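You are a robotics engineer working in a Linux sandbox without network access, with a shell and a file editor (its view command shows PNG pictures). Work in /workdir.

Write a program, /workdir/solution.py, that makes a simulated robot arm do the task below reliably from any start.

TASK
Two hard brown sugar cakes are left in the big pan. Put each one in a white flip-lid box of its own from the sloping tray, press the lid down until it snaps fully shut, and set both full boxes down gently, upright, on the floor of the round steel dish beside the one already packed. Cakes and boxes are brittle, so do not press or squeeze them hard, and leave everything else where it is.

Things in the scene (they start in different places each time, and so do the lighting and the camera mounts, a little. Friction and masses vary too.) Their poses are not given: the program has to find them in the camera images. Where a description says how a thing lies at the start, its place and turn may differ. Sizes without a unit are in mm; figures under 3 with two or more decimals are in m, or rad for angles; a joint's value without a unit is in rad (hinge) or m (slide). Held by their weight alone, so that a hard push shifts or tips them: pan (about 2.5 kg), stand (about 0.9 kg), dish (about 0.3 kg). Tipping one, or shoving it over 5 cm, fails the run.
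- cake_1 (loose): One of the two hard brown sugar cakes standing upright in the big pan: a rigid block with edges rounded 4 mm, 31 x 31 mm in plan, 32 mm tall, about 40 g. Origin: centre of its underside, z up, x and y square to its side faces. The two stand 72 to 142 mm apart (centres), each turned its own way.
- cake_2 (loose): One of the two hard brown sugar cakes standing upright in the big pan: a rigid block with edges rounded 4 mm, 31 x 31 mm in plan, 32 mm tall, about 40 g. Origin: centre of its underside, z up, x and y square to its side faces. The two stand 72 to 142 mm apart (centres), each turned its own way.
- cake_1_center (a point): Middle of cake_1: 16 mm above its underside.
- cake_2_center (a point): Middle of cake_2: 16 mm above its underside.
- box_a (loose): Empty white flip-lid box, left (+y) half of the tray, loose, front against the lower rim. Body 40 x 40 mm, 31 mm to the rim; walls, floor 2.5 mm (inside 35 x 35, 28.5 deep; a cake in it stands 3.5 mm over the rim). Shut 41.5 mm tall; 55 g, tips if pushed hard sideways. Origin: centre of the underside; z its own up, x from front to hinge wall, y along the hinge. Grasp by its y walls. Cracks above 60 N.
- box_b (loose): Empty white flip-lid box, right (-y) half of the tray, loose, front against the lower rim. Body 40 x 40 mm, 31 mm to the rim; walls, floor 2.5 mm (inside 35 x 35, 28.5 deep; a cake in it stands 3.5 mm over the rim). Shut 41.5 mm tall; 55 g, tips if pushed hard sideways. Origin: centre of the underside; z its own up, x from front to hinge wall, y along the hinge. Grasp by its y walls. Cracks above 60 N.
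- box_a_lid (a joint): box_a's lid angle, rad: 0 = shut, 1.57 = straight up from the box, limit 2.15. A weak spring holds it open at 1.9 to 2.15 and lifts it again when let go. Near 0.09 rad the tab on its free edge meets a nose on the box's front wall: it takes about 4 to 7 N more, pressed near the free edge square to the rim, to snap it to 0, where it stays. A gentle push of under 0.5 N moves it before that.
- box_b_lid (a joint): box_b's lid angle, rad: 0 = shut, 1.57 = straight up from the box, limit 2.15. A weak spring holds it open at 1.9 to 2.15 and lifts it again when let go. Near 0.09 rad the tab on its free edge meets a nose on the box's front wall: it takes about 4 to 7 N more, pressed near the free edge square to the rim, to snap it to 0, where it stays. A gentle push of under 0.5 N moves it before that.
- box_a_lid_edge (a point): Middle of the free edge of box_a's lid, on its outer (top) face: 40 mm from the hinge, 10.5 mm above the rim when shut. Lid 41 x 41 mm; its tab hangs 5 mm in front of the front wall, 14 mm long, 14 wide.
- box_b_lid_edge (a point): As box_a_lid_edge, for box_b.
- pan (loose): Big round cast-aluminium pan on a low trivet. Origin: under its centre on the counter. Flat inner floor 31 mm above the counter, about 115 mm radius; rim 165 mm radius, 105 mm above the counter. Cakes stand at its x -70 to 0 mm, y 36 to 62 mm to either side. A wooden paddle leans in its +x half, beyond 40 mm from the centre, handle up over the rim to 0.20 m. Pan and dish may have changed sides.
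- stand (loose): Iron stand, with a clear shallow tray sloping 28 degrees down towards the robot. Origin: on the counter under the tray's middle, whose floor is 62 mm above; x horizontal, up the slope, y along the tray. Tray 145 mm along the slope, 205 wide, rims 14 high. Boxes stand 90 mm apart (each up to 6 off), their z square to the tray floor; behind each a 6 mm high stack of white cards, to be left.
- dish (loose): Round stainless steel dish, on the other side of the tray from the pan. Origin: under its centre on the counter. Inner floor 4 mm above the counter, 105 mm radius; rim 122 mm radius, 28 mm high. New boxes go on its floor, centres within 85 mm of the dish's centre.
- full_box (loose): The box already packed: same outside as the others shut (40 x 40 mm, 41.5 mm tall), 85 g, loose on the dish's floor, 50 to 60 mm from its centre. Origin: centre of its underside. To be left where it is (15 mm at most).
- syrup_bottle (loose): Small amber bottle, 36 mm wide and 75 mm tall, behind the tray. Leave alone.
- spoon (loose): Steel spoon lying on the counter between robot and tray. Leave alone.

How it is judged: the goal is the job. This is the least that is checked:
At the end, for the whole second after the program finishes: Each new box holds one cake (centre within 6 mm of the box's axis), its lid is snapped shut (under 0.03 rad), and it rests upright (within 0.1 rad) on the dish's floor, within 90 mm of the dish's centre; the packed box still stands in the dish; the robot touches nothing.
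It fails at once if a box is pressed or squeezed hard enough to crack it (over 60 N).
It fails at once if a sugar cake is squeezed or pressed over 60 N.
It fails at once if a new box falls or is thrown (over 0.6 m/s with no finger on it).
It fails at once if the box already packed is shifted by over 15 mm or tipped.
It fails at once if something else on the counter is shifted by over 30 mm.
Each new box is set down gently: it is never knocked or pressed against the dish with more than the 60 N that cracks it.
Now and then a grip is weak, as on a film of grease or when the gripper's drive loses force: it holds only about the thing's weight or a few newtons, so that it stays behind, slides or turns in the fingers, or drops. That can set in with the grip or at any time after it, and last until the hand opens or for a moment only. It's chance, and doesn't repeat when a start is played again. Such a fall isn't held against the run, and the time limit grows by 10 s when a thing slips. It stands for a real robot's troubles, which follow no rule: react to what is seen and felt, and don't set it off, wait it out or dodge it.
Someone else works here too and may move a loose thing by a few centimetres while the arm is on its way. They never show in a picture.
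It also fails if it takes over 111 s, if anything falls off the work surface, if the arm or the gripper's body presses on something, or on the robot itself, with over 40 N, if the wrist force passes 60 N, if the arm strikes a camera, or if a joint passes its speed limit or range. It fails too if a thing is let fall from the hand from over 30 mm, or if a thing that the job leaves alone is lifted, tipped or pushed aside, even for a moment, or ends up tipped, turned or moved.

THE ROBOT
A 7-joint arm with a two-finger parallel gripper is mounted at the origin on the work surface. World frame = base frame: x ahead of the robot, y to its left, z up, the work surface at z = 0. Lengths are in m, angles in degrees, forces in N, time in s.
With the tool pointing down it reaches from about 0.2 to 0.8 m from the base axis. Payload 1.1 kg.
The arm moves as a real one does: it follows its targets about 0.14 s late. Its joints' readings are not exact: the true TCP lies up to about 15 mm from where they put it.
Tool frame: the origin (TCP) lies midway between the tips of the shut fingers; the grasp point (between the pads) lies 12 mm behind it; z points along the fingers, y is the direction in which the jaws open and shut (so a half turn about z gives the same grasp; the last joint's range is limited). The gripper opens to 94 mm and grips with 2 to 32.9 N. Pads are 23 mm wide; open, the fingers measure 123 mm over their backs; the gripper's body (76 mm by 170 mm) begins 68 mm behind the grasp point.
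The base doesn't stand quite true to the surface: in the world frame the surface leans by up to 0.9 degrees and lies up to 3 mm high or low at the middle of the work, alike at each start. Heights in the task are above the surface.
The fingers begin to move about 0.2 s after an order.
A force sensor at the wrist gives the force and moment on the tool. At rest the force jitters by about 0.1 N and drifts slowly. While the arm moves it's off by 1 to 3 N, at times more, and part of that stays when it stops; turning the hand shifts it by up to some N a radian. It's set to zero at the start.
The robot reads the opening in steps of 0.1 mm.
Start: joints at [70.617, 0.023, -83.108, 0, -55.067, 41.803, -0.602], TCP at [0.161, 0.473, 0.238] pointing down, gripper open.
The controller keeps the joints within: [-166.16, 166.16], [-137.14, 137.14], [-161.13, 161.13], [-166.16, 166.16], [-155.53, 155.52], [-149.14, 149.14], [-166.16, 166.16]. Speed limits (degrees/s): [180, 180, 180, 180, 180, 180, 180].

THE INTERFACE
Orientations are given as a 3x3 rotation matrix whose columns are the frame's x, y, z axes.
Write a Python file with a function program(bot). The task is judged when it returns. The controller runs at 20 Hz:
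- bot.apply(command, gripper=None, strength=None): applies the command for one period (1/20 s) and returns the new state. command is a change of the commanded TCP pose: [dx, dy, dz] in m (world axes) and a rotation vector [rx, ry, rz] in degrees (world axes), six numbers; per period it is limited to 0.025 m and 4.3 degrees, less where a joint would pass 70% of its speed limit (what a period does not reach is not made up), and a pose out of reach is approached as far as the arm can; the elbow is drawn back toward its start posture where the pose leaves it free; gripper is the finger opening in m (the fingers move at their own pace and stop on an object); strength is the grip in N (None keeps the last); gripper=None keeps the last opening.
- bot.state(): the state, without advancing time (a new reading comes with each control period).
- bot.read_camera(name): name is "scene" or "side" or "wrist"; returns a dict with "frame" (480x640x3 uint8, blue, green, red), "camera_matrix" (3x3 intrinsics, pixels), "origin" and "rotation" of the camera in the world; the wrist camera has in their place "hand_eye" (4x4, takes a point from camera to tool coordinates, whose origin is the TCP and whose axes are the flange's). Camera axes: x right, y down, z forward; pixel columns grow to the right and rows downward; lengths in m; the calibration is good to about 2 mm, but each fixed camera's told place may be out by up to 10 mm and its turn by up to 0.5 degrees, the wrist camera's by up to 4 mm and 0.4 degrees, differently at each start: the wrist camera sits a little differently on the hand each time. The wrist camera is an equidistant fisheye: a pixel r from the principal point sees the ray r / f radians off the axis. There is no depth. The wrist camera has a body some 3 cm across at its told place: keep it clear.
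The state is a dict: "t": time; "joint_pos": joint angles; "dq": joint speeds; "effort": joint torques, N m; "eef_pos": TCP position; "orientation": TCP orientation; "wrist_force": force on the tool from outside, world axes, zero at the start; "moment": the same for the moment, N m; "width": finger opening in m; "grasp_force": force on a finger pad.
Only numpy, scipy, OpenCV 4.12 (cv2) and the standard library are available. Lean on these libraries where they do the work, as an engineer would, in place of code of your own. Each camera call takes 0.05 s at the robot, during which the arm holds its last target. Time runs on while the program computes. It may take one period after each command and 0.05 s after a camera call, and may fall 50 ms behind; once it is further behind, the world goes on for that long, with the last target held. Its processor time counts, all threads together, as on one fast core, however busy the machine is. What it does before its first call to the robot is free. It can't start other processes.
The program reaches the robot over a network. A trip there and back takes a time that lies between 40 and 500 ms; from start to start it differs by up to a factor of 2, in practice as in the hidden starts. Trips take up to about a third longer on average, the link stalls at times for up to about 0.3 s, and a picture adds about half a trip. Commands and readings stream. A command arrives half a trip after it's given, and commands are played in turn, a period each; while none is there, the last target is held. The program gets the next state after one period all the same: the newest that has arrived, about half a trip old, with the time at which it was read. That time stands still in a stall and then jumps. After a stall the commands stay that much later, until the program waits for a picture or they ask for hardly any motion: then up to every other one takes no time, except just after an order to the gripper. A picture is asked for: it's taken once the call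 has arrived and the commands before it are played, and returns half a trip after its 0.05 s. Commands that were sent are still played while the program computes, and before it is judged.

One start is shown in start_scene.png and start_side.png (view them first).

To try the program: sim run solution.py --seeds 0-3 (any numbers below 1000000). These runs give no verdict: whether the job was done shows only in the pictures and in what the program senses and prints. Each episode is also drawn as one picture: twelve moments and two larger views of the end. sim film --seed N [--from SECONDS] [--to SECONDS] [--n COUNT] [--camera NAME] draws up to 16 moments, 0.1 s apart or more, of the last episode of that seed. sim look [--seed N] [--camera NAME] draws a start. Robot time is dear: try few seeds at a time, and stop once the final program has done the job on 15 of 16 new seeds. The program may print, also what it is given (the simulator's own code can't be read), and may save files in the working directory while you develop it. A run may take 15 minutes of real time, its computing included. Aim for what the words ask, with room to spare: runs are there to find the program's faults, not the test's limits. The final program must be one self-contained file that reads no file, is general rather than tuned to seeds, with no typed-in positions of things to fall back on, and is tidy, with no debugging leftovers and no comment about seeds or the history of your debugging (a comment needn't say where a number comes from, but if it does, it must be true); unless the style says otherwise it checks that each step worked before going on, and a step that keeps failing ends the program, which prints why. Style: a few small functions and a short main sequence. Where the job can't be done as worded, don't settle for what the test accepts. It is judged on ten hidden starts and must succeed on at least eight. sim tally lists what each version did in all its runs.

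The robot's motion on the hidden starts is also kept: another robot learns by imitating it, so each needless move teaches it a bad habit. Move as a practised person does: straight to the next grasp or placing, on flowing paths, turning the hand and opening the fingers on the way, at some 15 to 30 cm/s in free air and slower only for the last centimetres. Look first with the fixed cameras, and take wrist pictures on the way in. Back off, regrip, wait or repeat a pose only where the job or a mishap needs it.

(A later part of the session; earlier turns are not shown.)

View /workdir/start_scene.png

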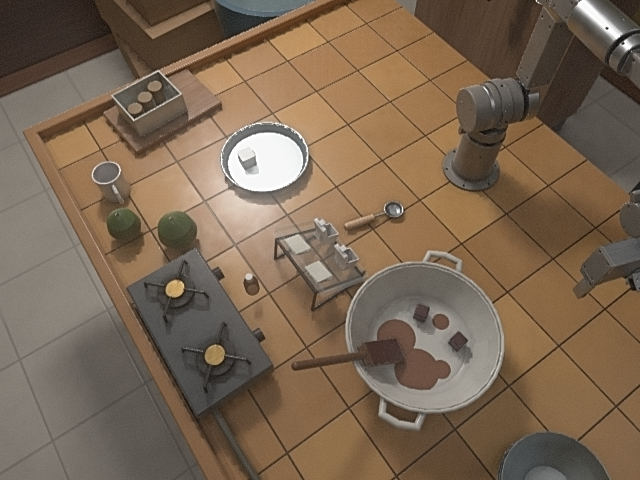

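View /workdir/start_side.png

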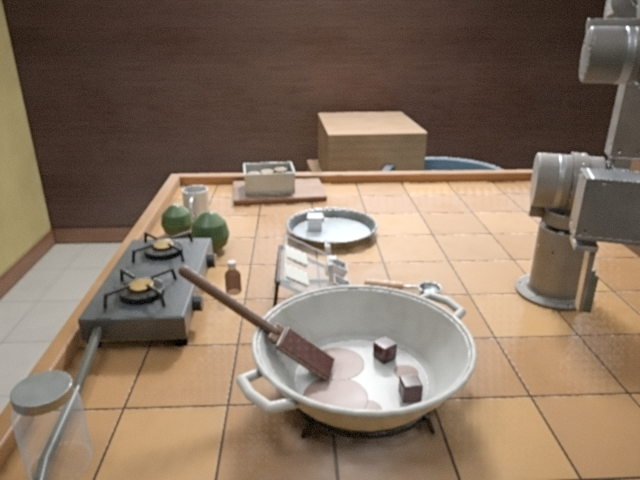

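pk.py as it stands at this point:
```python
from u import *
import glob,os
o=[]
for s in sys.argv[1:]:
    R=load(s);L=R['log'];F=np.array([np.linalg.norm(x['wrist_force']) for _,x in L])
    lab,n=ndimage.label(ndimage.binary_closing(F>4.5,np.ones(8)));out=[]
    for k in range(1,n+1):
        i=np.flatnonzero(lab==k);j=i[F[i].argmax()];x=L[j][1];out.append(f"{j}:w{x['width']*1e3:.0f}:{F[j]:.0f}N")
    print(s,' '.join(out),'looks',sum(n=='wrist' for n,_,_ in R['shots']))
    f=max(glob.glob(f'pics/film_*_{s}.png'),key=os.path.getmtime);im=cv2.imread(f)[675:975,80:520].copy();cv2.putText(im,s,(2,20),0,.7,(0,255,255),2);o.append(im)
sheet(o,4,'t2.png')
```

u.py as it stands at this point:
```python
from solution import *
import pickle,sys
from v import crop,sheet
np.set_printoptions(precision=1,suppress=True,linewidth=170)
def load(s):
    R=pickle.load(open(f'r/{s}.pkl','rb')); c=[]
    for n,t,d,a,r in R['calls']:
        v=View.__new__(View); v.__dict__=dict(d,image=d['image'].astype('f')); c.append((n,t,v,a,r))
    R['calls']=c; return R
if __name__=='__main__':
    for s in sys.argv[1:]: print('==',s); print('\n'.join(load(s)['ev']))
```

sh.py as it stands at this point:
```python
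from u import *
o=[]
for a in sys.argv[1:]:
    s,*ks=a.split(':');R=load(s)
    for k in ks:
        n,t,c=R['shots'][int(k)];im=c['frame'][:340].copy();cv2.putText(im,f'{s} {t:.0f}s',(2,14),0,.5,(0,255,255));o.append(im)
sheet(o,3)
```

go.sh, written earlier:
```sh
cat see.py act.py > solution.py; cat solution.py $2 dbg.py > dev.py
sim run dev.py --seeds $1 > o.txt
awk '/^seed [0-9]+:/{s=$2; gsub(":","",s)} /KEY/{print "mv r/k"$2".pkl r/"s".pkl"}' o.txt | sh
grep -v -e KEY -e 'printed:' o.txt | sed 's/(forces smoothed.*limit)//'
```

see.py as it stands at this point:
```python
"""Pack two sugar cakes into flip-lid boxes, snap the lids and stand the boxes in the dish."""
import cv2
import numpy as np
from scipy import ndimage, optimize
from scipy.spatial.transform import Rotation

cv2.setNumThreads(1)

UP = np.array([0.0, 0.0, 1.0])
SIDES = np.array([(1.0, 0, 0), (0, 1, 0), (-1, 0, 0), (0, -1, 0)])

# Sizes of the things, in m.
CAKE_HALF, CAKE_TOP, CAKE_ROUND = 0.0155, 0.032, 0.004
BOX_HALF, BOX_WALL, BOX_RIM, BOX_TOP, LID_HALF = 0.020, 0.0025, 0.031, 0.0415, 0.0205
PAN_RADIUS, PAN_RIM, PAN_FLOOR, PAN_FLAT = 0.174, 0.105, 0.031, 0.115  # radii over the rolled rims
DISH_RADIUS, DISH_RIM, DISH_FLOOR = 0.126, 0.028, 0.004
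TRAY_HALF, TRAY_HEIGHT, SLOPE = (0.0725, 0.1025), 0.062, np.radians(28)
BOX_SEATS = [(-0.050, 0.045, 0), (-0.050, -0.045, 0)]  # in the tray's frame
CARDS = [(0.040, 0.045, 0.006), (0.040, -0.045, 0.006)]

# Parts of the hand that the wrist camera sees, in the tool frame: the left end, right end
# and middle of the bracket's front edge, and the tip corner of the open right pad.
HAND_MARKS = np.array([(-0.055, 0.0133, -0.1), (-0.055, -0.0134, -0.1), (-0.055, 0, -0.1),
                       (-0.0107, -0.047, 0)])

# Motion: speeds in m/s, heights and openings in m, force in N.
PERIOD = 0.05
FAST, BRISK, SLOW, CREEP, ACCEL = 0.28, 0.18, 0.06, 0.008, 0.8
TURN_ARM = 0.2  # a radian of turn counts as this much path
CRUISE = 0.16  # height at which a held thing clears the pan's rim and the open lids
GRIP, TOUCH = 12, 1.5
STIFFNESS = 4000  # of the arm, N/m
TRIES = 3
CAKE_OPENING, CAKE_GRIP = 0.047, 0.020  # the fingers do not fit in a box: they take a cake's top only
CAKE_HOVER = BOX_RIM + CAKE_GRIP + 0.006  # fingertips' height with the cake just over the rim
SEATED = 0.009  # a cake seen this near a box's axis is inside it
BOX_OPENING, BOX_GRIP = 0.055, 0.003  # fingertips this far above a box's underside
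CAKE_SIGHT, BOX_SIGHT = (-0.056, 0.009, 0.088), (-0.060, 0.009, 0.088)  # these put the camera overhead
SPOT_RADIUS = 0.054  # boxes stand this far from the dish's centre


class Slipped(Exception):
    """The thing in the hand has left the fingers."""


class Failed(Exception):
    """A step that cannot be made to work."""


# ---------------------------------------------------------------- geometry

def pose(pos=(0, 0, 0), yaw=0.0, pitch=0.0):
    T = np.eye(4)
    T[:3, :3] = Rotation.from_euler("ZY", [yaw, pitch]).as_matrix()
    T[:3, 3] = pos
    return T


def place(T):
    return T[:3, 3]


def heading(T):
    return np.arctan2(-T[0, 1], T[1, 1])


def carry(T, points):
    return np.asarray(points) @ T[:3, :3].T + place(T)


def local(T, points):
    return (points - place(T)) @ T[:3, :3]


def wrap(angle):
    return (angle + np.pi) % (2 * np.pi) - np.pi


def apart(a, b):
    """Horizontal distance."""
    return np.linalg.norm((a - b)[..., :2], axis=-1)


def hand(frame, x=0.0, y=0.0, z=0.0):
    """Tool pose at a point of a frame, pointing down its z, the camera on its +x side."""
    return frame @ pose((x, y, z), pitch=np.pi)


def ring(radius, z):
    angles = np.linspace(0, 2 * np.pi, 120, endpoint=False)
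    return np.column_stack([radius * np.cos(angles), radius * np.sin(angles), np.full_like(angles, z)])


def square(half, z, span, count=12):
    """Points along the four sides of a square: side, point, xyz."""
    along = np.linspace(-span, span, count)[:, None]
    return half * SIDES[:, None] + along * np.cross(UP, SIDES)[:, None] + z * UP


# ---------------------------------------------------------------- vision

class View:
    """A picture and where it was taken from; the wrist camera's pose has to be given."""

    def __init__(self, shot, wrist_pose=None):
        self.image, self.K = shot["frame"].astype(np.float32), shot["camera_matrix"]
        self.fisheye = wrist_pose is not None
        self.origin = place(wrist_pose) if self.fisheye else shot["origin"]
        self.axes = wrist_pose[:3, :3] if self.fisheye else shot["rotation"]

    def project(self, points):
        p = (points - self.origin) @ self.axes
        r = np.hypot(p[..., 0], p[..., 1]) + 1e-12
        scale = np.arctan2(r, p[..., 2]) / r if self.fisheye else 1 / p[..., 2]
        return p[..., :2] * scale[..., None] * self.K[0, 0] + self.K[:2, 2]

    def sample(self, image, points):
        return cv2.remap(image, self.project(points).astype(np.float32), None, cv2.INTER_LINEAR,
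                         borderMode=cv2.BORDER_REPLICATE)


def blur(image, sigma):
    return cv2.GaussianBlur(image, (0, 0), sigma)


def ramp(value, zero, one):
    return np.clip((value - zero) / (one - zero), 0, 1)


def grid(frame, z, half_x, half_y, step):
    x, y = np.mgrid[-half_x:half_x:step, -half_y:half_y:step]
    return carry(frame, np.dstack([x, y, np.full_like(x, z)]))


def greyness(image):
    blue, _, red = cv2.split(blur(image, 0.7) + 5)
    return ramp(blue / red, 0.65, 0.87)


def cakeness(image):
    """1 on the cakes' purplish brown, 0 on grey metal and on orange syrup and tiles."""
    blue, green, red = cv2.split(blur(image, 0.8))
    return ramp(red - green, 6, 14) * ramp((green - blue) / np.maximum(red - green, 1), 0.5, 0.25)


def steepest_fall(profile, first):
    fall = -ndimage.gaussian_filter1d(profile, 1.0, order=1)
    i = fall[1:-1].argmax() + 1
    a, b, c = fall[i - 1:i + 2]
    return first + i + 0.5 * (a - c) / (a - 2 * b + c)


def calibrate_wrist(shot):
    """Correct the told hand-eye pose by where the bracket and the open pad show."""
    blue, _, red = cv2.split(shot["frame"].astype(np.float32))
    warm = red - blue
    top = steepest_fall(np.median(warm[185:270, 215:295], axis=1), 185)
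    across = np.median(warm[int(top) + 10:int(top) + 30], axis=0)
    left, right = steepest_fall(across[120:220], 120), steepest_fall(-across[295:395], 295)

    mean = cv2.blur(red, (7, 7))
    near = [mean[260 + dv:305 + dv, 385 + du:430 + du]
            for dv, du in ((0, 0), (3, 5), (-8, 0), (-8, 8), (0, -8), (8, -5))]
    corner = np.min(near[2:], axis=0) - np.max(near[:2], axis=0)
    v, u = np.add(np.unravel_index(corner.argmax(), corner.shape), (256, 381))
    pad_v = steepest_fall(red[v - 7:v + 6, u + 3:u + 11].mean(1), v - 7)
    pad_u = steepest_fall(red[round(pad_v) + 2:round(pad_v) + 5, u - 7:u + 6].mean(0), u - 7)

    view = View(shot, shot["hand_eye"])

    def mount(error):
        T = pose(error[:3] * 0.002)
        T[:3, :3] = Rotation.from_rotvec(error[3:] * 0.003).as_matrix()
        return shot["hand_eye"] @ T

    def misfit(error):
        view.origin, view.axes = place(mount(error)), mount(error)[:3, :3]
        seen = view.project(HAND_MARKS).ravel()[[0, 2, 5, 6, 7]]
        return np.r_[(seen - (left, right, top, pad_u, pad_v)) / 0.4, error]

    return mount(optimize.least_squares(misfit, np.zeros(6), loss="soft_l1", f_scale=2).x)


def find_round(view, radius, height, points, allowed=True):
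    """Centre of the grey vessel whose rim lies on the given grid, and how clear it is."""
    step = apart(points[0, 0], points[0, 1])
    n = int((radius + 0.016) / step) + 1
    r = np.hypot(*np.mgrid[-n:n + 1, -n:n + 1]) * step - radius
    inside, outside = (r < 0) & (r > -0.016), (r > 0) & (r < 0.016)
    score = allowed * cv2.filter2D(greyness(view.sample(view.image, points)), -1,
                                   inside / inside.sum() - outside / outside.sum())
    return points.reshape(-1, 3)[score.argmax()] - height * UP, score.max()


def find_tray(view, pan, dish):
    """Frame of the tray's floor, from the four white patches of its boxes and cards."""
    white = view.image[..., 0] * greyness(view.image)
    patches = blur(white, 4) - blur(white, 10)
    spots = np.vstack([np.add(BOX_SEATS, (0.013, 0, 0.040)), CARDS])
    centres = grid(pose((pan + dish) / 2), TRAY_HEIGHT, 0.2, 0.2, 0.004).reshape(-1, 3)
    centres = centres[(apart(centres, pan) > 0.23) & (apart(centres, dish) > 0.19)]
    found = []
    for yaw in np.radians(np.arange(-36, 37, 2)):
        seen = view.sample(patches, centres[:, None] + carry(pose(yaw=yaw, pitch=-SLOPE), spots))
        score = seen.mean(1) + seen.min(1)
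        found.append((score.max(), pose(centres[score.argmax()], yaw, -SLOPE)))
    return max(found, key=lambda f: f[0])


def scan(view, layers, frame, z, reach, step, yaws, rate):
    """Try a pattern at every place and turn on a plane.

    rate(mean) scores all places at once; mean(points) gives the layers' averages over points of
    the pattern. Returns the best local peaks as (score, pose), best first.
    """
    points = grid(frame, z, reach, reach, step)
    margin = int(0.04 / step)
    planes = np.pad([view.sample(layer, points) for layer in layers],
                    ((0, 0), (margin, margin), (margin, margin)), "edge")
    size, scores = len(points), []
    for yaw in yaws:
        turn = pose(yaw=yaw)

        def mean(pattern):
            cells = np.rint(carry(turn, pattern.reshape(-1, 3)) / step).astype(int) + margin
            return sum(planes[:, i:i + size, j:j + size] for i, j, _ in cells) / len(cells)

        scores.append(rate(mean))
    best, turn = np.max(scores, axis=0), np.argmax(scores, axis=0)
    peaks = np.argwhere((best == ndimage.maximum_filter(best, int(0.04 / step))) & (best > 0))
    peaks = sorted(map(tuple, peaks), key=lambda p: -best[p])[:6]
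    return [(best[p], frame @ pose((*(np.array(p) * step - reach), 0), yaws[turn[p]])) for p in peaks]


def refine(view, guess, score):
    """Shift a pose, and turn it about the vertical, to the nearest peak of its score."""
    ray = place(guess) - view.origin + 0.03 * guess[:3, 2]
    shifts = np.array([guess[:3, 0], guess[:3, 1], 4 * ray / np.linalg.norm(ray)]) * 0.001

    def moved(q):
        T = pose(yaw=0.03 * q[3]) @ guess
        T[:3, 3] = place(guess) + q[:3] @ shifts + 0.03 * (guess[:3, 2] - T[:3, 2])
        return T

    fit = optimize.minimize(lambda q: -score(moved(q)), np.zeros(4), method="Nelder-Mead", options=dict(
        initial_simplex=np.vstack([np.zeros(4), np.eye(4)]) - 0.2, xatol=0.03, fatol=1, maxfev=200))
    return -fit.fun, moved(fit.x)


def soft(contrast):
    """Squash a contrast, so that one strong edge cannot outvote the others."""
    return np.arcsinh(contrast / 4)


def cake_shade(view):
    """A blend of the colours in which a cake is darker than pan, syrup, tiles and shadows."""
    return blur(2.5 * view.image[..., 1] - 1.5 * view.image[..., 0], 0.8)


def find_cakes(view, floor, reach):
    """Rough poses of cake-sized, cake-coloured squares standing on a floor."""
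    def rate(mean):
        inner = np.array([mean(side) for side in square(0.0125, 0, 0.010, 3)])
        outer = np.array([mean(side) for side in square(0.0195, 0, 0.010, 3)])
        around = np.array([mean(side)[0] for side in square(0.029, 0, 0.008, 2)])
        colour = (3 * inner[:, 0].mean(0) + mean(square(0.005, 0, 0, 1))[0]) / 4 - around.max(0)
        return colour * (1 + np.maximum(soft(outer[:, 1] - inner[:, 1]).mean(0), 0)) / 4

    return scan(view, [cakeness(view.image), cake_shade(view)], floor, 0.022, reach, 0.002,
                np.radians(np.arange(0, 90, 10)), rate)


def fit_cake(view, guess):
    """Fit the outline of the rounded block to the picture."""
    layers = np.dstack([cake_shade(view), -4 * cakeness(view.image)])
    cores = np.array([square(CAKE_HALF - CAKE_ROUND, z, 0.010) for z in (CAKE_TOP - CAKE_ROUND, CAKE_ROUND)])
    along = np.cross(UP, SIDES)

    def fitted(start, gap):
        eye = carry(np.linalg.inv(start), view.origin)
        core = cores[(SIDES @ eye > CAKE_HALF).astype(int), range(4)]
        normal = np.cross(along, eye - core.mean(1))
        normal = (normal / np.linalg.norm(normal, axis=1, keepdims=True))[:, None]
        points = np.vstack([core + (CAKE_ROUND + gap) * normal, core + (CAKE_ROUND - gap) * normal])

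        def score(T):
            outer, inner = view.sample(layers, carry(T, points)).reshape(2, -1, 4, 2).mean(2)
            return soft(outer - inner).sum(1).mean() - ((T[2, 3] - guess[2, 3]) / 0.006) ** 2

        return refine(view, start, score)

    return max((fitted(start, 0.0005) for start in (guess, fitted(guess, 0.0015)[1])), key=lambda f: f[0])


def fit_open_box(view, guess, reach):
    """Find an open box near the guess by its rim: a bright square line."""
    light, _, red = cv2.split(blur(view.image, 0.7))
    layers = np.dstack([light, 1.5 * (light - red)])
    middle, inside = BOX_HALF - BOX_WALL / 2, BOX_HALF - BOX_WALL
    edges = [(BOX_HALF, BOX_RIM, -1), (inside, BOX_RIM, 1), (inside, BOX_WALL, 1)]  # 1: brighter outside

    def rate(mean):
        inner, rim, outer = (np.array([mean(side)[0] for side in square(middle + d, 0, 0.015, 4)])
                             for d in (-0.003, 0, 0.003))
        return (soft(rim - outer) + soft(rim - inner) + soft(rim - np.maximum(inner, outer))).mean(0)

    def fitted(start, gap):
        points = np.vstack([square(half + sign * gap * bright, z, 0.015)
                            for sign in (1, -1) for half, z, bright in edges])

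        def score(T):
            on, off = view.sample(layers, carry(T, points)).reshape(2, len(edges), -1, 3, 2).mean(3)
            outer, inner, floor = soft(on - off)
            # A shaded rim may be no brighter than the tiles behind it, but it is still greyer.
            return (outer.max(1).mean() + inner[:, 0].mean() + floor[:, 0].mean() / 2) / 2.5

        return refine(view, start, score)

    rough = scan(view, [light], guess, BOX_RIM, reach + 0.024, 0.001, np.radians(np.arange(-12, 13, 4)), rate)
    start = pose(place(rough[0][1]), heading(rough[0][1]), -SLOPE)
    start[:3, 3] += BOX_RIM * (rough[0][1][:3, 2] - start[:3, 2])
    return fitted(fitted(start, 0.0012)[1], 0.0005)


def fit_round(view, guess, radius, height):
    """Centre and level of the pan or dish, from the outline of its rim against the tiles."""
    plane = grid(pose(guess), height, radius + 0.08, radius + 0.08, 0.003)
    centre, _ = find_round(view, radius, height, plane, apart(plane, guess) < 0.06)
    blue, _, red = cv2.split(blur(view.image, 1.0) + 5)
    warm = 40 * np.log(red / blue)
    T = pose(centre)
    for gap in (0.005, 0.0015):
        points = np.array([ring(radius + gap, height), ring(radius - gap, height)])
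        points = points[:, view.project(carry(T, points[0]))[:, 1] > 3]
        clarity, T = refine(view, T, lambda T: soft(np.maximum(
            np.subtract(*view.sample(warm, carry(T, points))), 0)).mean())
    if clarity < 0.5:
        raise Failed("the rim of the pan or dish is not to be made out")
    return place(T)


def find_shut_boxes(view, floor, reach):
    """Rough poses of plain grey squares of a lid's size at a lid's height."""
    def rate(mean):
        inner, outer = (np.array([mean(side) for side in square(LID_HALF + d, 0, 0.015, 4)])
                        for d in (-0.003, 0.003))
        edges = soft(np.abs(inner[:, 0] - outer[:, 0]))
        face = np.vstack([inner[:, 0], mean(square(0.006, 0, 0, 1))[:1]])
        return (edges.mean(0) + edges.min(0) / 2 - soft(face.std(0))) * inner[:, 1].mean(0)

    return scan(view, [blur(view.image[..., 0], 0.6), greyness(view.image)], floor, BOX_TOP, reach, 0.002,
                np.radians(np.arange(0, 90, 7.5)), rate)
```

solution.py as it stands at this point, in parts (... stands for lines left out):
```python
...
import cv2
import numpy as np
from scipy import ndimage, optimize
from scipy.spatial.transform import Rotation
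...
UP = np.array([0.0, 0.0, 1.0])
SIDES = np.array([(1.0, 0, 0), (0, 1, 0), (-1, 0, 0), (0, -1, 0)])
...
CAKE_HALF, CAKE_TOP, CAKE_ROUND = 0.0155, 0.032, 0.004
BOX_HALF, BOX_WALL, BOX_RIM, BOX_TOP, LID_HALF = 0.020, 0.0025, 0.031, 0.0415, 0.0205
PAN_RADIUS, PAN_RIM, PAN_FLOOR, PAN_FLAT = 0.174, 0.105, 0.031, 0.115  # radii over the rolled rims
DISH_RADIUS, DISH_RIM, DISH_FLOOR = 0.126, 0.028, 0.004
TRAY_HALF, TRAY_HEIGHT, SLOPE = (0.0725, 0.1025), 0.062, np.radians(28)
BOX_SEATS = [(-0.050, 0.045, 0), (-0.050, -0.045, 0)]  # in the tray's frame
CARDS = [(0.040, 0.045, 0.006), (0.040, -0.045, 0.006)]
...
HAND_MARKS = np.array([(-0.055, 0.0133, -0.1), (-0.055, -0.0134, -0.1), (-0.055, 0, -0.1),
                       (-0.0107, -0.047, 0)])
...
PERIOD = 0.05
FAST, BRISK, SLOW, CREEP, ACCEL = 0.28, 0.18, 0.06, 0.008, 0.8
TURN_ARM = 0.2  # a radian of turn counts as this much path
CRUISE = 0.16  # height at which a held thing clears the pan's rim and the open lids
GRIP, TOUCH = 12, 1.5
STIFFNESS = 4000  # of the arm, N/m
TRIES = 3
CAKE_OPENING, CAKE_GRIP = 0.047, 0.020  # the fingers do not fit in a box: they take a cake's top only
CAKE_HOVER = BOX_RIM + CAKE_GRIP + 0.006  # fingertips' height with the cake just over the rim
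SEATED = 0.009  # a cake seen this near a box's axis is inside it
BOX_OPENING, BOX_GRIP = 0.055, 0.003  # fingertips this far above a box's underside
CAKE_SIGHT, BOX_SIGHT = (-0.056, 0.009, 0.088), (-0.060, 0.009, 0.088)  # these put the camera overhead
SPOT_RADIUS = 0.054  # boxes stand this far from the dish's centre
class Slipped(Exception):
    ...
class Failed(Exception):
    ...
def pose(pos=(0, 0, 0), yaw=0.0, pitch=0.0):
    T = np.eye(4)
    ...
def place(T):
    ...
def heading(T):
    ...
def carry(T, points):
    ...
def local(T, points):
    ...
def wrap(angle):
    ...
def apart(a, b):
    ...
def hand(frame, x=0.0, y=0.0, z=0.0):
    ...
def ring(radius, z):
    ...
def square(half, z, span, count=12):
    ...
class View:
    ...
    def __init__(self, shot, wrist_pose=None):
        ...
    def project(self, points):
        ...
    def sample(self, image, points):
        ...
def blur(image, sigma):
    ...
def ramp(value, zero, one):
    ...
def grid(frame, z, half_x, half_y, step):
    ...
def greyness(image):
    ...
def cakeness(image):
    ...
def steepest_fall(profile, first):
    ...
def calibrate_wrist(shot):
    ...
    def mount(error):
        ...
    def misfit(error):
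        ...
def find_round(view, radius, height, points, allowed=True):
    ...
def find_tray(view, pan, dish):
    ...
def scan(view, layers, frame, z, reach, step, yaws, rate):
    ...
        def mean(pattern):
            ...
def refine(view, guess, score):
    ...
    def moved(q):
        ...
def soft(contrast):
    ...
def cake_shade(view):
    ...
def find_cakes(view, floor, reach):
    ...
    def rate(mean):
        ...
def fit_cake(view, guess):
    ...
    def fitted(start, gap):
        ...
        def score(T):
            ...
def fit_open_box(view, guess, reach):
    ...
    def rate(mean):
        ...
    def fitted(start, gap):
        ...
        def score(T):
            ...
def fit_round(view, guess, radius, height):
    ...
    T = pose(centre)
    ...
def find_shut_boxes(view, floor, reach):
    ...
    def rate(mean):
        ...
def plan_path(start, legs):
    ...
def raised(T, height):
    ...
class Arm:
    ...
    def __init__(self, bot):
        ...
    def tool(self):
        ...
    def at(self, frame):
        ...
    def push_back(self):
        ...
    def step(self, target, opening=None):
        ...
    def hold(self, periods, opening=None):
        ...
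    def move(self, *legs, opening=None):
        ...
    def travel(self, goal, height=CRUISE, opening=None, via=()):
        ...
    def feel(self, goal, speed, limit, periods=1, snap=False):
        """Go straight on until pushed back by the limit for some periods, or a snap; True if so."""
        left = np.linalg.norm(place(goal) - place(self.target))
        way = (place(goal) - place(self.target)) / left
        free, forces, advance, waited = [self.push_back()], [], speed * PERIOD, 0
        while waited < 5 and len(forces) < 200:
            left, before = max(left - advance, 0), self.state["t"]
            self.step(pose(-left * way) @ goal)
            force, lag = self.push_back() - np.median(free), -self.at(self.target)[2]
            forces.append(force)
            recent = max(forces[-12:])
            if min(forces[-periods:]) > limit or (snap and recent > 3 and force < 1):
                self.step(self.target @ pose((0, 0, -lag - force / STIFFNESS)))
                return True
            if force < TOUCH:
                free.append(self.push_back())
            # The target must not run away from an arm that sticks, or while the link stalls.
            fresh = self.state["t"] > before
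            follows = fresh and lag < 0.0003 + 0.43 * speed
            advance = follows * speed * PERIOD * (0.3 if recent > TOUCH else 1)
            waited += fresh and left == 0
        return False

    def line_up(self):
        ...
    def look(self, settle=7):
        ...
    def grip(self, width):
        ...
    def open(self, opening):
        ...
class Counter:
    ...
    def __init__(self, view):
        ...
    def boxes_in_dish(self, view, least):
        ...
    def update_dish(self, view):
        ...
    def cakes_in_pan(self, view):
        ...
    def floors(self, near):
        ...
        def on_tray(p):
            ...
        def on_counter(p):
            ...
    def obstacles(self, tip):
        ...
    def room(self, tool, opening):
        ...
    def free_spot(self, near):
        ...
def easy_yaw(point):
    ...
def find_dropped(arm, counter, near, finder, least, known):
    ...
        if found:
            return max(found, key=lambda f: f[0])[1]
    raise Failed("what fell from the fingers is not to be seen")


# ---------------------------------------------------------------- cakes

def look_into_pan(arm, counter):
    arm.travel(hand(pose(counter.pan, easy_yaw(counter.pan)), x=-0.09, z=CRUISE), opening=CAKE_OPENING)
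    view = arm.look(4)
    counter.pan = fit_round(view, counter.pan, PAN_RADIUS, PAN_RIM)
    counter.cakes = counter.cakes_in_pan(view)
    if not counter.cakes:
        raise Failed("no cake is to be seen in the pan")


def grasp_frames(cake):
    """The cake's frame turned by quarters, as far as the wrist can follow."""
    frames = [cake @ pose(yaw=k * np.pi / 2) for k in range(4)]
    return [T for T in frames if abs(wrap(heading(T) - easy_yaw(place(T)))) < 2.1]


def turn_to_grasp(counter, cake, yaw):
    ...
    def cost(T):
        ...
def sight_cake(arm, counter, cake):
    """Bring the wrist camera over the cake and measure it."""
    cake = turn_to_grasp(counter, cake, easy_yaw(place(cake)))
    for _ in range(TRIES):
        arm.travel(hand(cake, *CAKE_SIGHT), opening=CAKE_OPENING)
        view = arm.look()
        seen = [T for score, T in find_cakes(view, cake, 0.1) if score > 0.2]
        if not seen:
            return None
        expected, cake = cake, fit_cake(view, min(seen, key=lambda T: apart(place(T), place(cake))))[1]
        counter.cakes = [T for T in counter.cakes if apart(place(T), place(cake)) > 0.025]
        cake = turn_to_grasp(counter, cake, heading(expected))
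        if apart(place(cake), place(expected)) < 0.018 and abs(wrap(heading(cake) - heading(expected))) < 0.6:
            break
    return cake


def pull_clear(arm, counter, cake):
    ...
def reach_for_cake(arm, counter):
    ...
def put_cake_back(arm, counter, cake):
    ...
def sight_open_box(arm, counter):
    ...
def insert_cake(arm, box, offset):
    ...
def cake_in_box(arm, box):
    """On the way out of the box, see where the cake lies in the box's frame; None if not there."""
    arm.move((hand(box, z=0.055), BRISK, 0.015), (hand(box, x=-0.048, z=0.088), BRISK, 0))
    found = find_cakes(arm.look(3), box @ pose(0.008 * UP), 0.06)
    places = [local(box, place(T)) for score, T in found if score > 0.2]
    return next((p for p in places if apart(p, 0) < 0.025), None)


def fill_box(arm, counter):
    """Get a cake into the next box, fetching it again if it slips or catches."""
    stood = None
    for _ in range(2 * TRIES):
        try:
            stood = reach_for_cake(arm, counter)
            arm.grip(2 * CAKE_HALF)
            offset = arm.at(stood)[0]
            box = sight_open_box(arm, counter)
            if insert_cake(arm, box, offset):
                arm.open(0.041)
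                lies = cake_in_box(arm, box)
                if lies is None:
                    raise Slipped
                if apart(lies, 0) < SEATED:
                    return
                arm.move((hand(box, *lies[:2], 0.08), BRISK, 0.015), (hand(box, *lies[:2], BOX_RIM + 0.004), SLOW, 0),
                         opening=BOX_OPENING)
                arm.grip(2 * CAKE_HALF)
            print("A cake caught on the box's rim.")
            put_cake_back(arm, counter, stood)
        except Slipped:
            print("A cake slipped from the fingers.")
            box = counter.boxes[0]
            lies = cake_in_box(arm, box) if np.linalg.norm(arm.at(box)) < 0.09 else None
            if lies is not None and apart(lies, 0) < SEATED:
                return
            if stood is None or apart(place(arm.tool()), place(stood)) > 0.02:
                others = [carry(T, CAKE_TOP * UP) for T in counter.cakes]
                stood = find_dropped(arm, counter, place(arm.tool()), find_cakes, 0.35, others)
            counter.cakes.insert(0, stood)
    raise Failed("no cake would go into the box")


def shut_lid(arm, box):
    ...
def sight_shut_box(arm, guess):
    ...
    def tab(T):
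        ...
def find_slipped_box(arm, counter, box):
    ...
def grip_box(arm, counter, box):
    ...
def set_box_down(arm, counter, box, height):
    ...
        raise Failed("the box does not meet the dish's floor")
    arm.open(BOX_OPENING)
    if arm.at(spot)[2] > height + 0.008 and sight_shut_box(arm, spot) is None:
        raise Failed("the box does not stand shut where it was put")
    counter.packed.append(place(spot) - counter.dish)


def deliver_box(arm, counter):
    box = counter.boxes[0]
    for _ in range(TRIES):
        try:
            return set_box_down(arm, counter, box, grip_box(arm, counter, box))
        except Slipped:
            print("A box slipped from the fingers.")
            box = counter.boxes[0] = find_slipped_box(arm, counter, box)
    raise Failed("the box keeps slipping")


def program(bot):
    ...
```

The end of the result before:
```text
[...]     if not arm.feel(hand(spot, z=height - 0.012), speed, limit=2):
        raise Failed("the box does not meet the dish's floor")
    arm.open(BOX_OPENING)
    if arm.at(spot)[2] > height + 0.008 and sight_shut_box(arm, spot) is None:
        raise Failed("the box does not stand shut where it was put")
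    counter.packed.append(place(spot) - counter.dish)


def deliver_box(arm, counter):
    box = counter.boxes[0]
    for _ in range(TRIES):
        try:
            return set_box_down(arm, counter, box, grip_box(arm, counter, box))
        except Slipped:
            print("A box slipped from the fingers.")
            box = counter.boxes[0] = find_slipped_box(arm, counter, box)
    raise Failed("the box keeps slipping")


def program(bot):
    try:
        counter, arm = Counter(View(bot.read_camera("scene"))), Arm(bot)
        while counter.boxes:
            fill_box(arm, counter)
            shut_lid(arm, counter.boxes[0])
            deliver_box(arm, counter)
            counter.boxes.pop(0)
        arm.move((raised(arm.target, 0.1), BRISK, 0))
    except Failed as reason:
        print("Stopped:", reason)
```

```bash
cd /workdir; python3 - <<'E'
s=open('act.py').read()
def rep(a,b):
    global s
    assert a in s,a; s=s.replace(a,b)
rep('''        """Go straight on until pushed back by the limit for some periods, or a snap; True if so."""''','''        """Go straight on until pushed back by the limit for some periods; True if that happened.

        With snap, a force that builds up and gives way is the latch, and the next touch is the stop.
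        """''')
rep("            if min(forces[-periods:]) > limit or (snap and recent > 3 and force < 1):","            if snap and recent > 3 and force < 1:\n                limit = TOUCH\n            if min(forces[-periods:]) > limit:")
rep('''                arm.move((hand(box, *lies[:2], 0.08), BRISK, 0.015), (hand(box, *lies[:2], BOX_RIM + 0.004), SLOW, 0),
                         opening=BOX_OPENING)
                arm.grip(2 * CAKE_HALF)
''','''                grip_off_rim(arm, box, lies)
''')
rep("def fill_box",'''def grip_off_rim(arm, box, lies):
    """Take hold of a cake that has lodged on the box's rim."""
    x, y, _ = lies
    arm.move((hand(box, x, y, 0.08), BRISK, 0.015), (hand(box, x, y, BOX_RIM + 0.004), SLOW, 0), opening=BOX_OPENING)
    arm.grip(2 * CAKE_HALF)


def fill_box''')
rep("def look_into_pan(arm, counter):\n",'def look_into_pan(arm, counter):\n    """On the way in, find the cakes and the level of the pan\'s floor."""\n')
rep("def deliver_box(arm, counter):\n",'def deliver_box(arm, counter):\n    """Move the shut box to the dish, picking it up again if it slips."""\n')
open('act.py','w').write(s)
s=open('see.py').read()
rep("PAN_RADIUS, PAN_RIM, PAN_FLOOR, PAN_FLAT = 0.174, 0.105, 0.031, 0.115  # radii over the rolled rims","PAN_RADIUS, PAN_RIM, PAN_FLOOR, PAN_FLAT = 0.174, 0.105, 0.031, 0.115  # rim radii: of the outline seen")
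open('see.py','w').write(s)
E
cat > insp.py <<'E'
_A=[];_i=Arm.__init__
def i2(s,b): _i(s,b);_A.append(s)
Arm.__init__=i2
_ci=Counter.__init__
def c2(s,v): _ci(s,v);_A.append(s)
Counter.__init__=c2
_pp=program
def program(bot):
    _pp(bot);c,a=_A
    if not c.boxes:
        a.travel(hand(pose(c.dish,easy_yaw(c.dish)),x=-.16,z=.07)@pose(pitch=-.3),height=.12);v=a.look()
        d=fit_round(v,c.dish,DISH_RADIUS,DISH_RIM);print('radii',[round(float(apart(place(T),d))*1e3) for s,T in find_shut_boxes(v,pose(d+.004*UP),.11)[:3]])
E
sh go.sh 20-27 insp.py | grep -v drawn; python3 pk.py 20 21 22 23 24 25 26 27;python3 u.py 20 21 22 23 24 25 26 27 | grep -o 'grip.* w=4...' | cut -d' ' -f2 | xargs; python3 sh.py 2{0..7}:-1
```

View /workdir/t.png

```text
seed 20: ran (56.78 s, 0.21 s of it while the program computed)
  peaks : {'wrist_N': 17.71, 'joint_speed': 0.4}
    radii [54, 58, 32]
seed 21: ran (53.09 s, 0.23 s of it while the program computed)
  peaks : {'wrist_N': 15.64, 'joint_speed': 0.53}
    radii [52, 54, 87]
seed 22: ran (54.04 s, 0.23 s of it while the program computed)
  peaks : {'wrist_N': 17.49, 'joint_speed': 0.33}
    radii [55, 53, 97]
seed 23: ran (51.92 s, 0.31 s of it while the program computed)
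  peaks : {'wrist_N': 16.89, 'joint_speed': 0.45}
    radii [51, 55, 88]
seed 24: ran (34.09 s, 0.17 s of it while the program computed)
  peaks : {'wrist_N': 14.14, 'joint_speed': 0.38}
    Stopped: no cake is to be seen in the pan
seed 25: ran (50.22 s, 0.21 s of it while the program computed)
  peaks : {'wrist_N': 17.44, 'joint_speed': 0.4}
    radii [55, 54, 86]
seed 26: ran (54.6 s, 0.18 s of it while the program computed)
  peaks : {'wrist_N': 11.31, 'joint_speed': 0.33}
    radii [55, 56, 22]
seed 27: ran (51.91 s, 0.17 s of it while the program computed)
  peaks : {'wrist_N': 16.05, 'joint_speed': 0.35}
    radii [54, 35, 51]
8 run
20 377:w20:17N 416:w40:7N 507:w40:12N 830:w20:18N 871:w40:7N 958:w40:9N looks 12
21 301:w20:16N 441:w40:10N 754:w20:15N 895:w40:12N looks 11
22 324:w20:18N 465:w40:11N 780:w20:12N 924:w40:12N looks 11
23 297:w20:14N 422:w40:10N 730:w20:17N 771:w40:8N 866:w40:12N looks 11
24 348:w20:14N 500:w40:8N looks 7
25 280:w20:18N 409:w40:11N 728:w20:13N 767:w40:9N 853:w40:11N looks 11
26 334:w20:12N 473:w40:9N 789:w20:11N 929:w40:10N looks 11
27 322:w20:11N 462:w40:8N 667:w31:12N 754:w20:16N 898:w40:10N looks 11
w=40.0 w=40.0 w=40.0 w=40.0 w=40.0 w=40.0 w=40.0 w=40.0 w=40.0 w=40.0 w=40.0 w=40.0 w=40.0 w=40.0 w=40.0
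```

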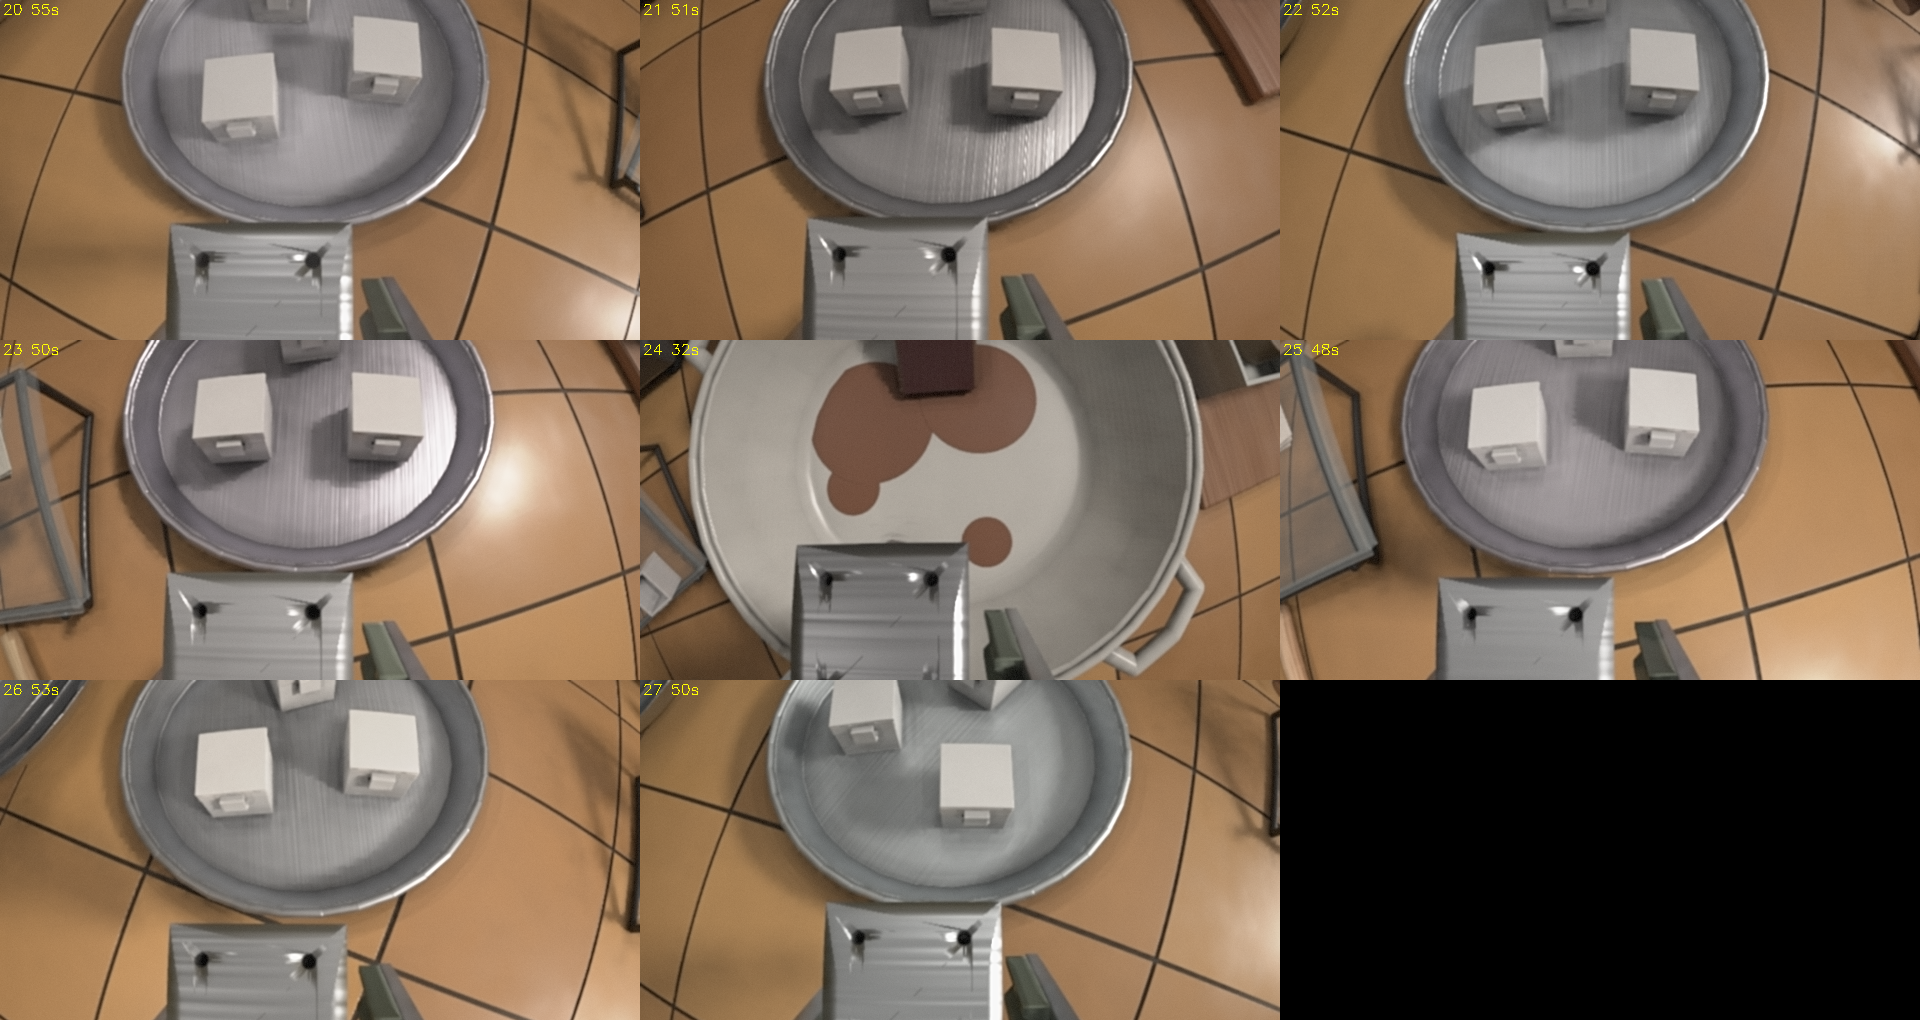

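```bash
cd /workdir; python3 - <<'E'
s=open('act.py').read()
def rep(a,b):
    global s
    assert a in s,a; s=s.replace(a,b)
i=s.index("    arm.travel(hand(pose(counter.pan");j=s.index("def grasp_frames")
s=s[:i]+'''    for x in (-0.13, -0.17, -0.06):  # later viewpoints only if the bracket or the picture's edge hides the cake
        arm.travel(hand(pose(counter.pan, easy_yaw(counter.pan)), x, z=CRUISE), opening=CAKE_OPENING)
        view = arm.look(5)
        counter.pan = fit_round(view, counter.pan, PAN_RADIUS, PAN_RIM)
        counter.cakes = counter.cakes_in_pan(view)
        if counter.cakes:
            return
    raise Failed("no cake is to be seen in the pan")


'''+s[j:]
rep('''        if apart(place(cake), place(expected)) < 0.018 and abs(wrap(heading(cake) - heading(expected))) < 0.6:
''','''        in_full_view = apart(place(cake), carry(expected, (0.005, 0, 0))) < 0.017
        if in_full_view and abs(wrap(heading(cake) - heading(expected))) < 0.6:
''')
s=s.replace("CAKE_SIGHT","SIGHT").replace("BOX_SIGHT","SIGHT")
open('act.py','w').write(s)
s=open('see.py').read()
rep("CAKE_SIGHT, BOX_SIGHT = (-0.056, 0.009, 0.088), (-0.060, 0.009, 0.088)  # these put the camera overhead","SIGHT = (-0.060, 0.009, 0.088)  # fingertips here in a thing's frame put the wrist camera over it")
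open('see.py','w').write(s)
E
sh go.sh 24,0 | grep -v drawn; python3 pk.py 24 0; python3 u.py 24 0| grep -e fit_round -e fit_cake -e find_cakes | cut -c1-130
```

```text
seed 24: ran (55.93 s, 0.09 s of it while the program computed)
  peaks : {'wrist_N': 15.07, 'joint_speed': 0.3}
seed 0: ran (65.77 s, 0.12 s of it while the program computed)
  peaks : {'wrist_N': 19.69, 'joint_speed': 0.4}
    A cake caught on the box's rim.
2 run
24 338:w20:14N 486:w40:9N 822:w20:15N 976:w40:11N looks 10
0 291:w20:14N 438:w40:12N 644:w31:14N 689:w31:21N 766:w31:19N 1038:w20:13N 1169:w40:12N looks 13
4.7 fit_round [ 571.9 -406.1    3.8]
4.7 find_cakes ((1.132, [ 501.9 -348.1   34.8] 60.0), (1.098, [ 523.9 -460.1   34.8] -0.0), (0.088, [ 629.9 -406.1   34.8] 30.0))
6.3 find_cakes ((1.136, [ 500.1 -347.1   34.8] -30.0), (0.845, [ 524.  -457.9   34.8] -0.0), (0.094, [ 496.4 -409.6   34.8] -0.0))
6.3 fit_cake (2.585, [ 501.  -349.1   32.6] -30.7)
15.2 find_cakes ((0.869, [550.3 -15.6  53. ] 10.8))
24.3 fit_round [470.2 421.8  10.5]
32.2 find_cakes ((1.172, [ 523.9 -456.1   34.8] 10.0), (0.160, [ 619.9 -424.1   34.8] 60.0), (0.015, [ 577.9 -380.1   34.8] 80.0))
32.2 fit_cake (2.966, [ 522.6 -458.5   33.4] 10.4)
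41.2 find_cakes ((0.979, [ 567.5 -107.3   51.6] 10.8))
50.2 fit_round [469.8 421.2  11.6]
2.3 fit_round [413.9 350.5  11.5]
2.3 find_cakes ((1.051, [343.9 400.5  42.5] 30.0), (0.862, [381.9 290.5  42.5] 60.0), (0.320, [463.9 320.5  42.5] 20.0))
3.9 find_cakes ((1.158, [341.2 401.2  42.5] 30.0), (0.292, [458.  350.9  42.5] 90.0), (0.290, [380.1 305.9  42.5] 60.0))
3.9 fit_cake (2.761, [342.3 400.1  41. ] 29.4)
12.9 find_cakes ((1.193, [501.   -9.8  50.9] 22.5))
20.9 fit_round [ 534.3 -215.5    5.1]
28.1 find_cakes ((1.066, [382.9 292.2  42.5] 60.0), (0.022, [437.  281.8  42.5] 140.0), (0.012, [462.9 310.7  42.5] 90.0))
28.1 fit_cake (2.567, [384.  291.8  40.8] 59.7)
43.1 find_cakes ((1.047, [374.9 276.3  40.8] 59.7), (0.020, [438.7 278.4  40.8] 119.7), (0.020, [458.1 315.7  40.8] 79.7))
43.1 fit_cake (2.169, [376.5 275.5  40.4] 60.0)
44.1 find_cakes ((1.028, [380.3 278.   40.4] 60.0), (0.021, [446.  283.9  40.4] 120.0), (0.016, [457.4 323.5  40.4] 70.0))
44.1 fit_cake (2.542, [377.7 278.   38.9] 60.1)
52.5 find_cakes ((1.229, [465.2  78.2  54.9] 21.9))
60.9 fit_round [ 535.2 -215.2    4.3]
```

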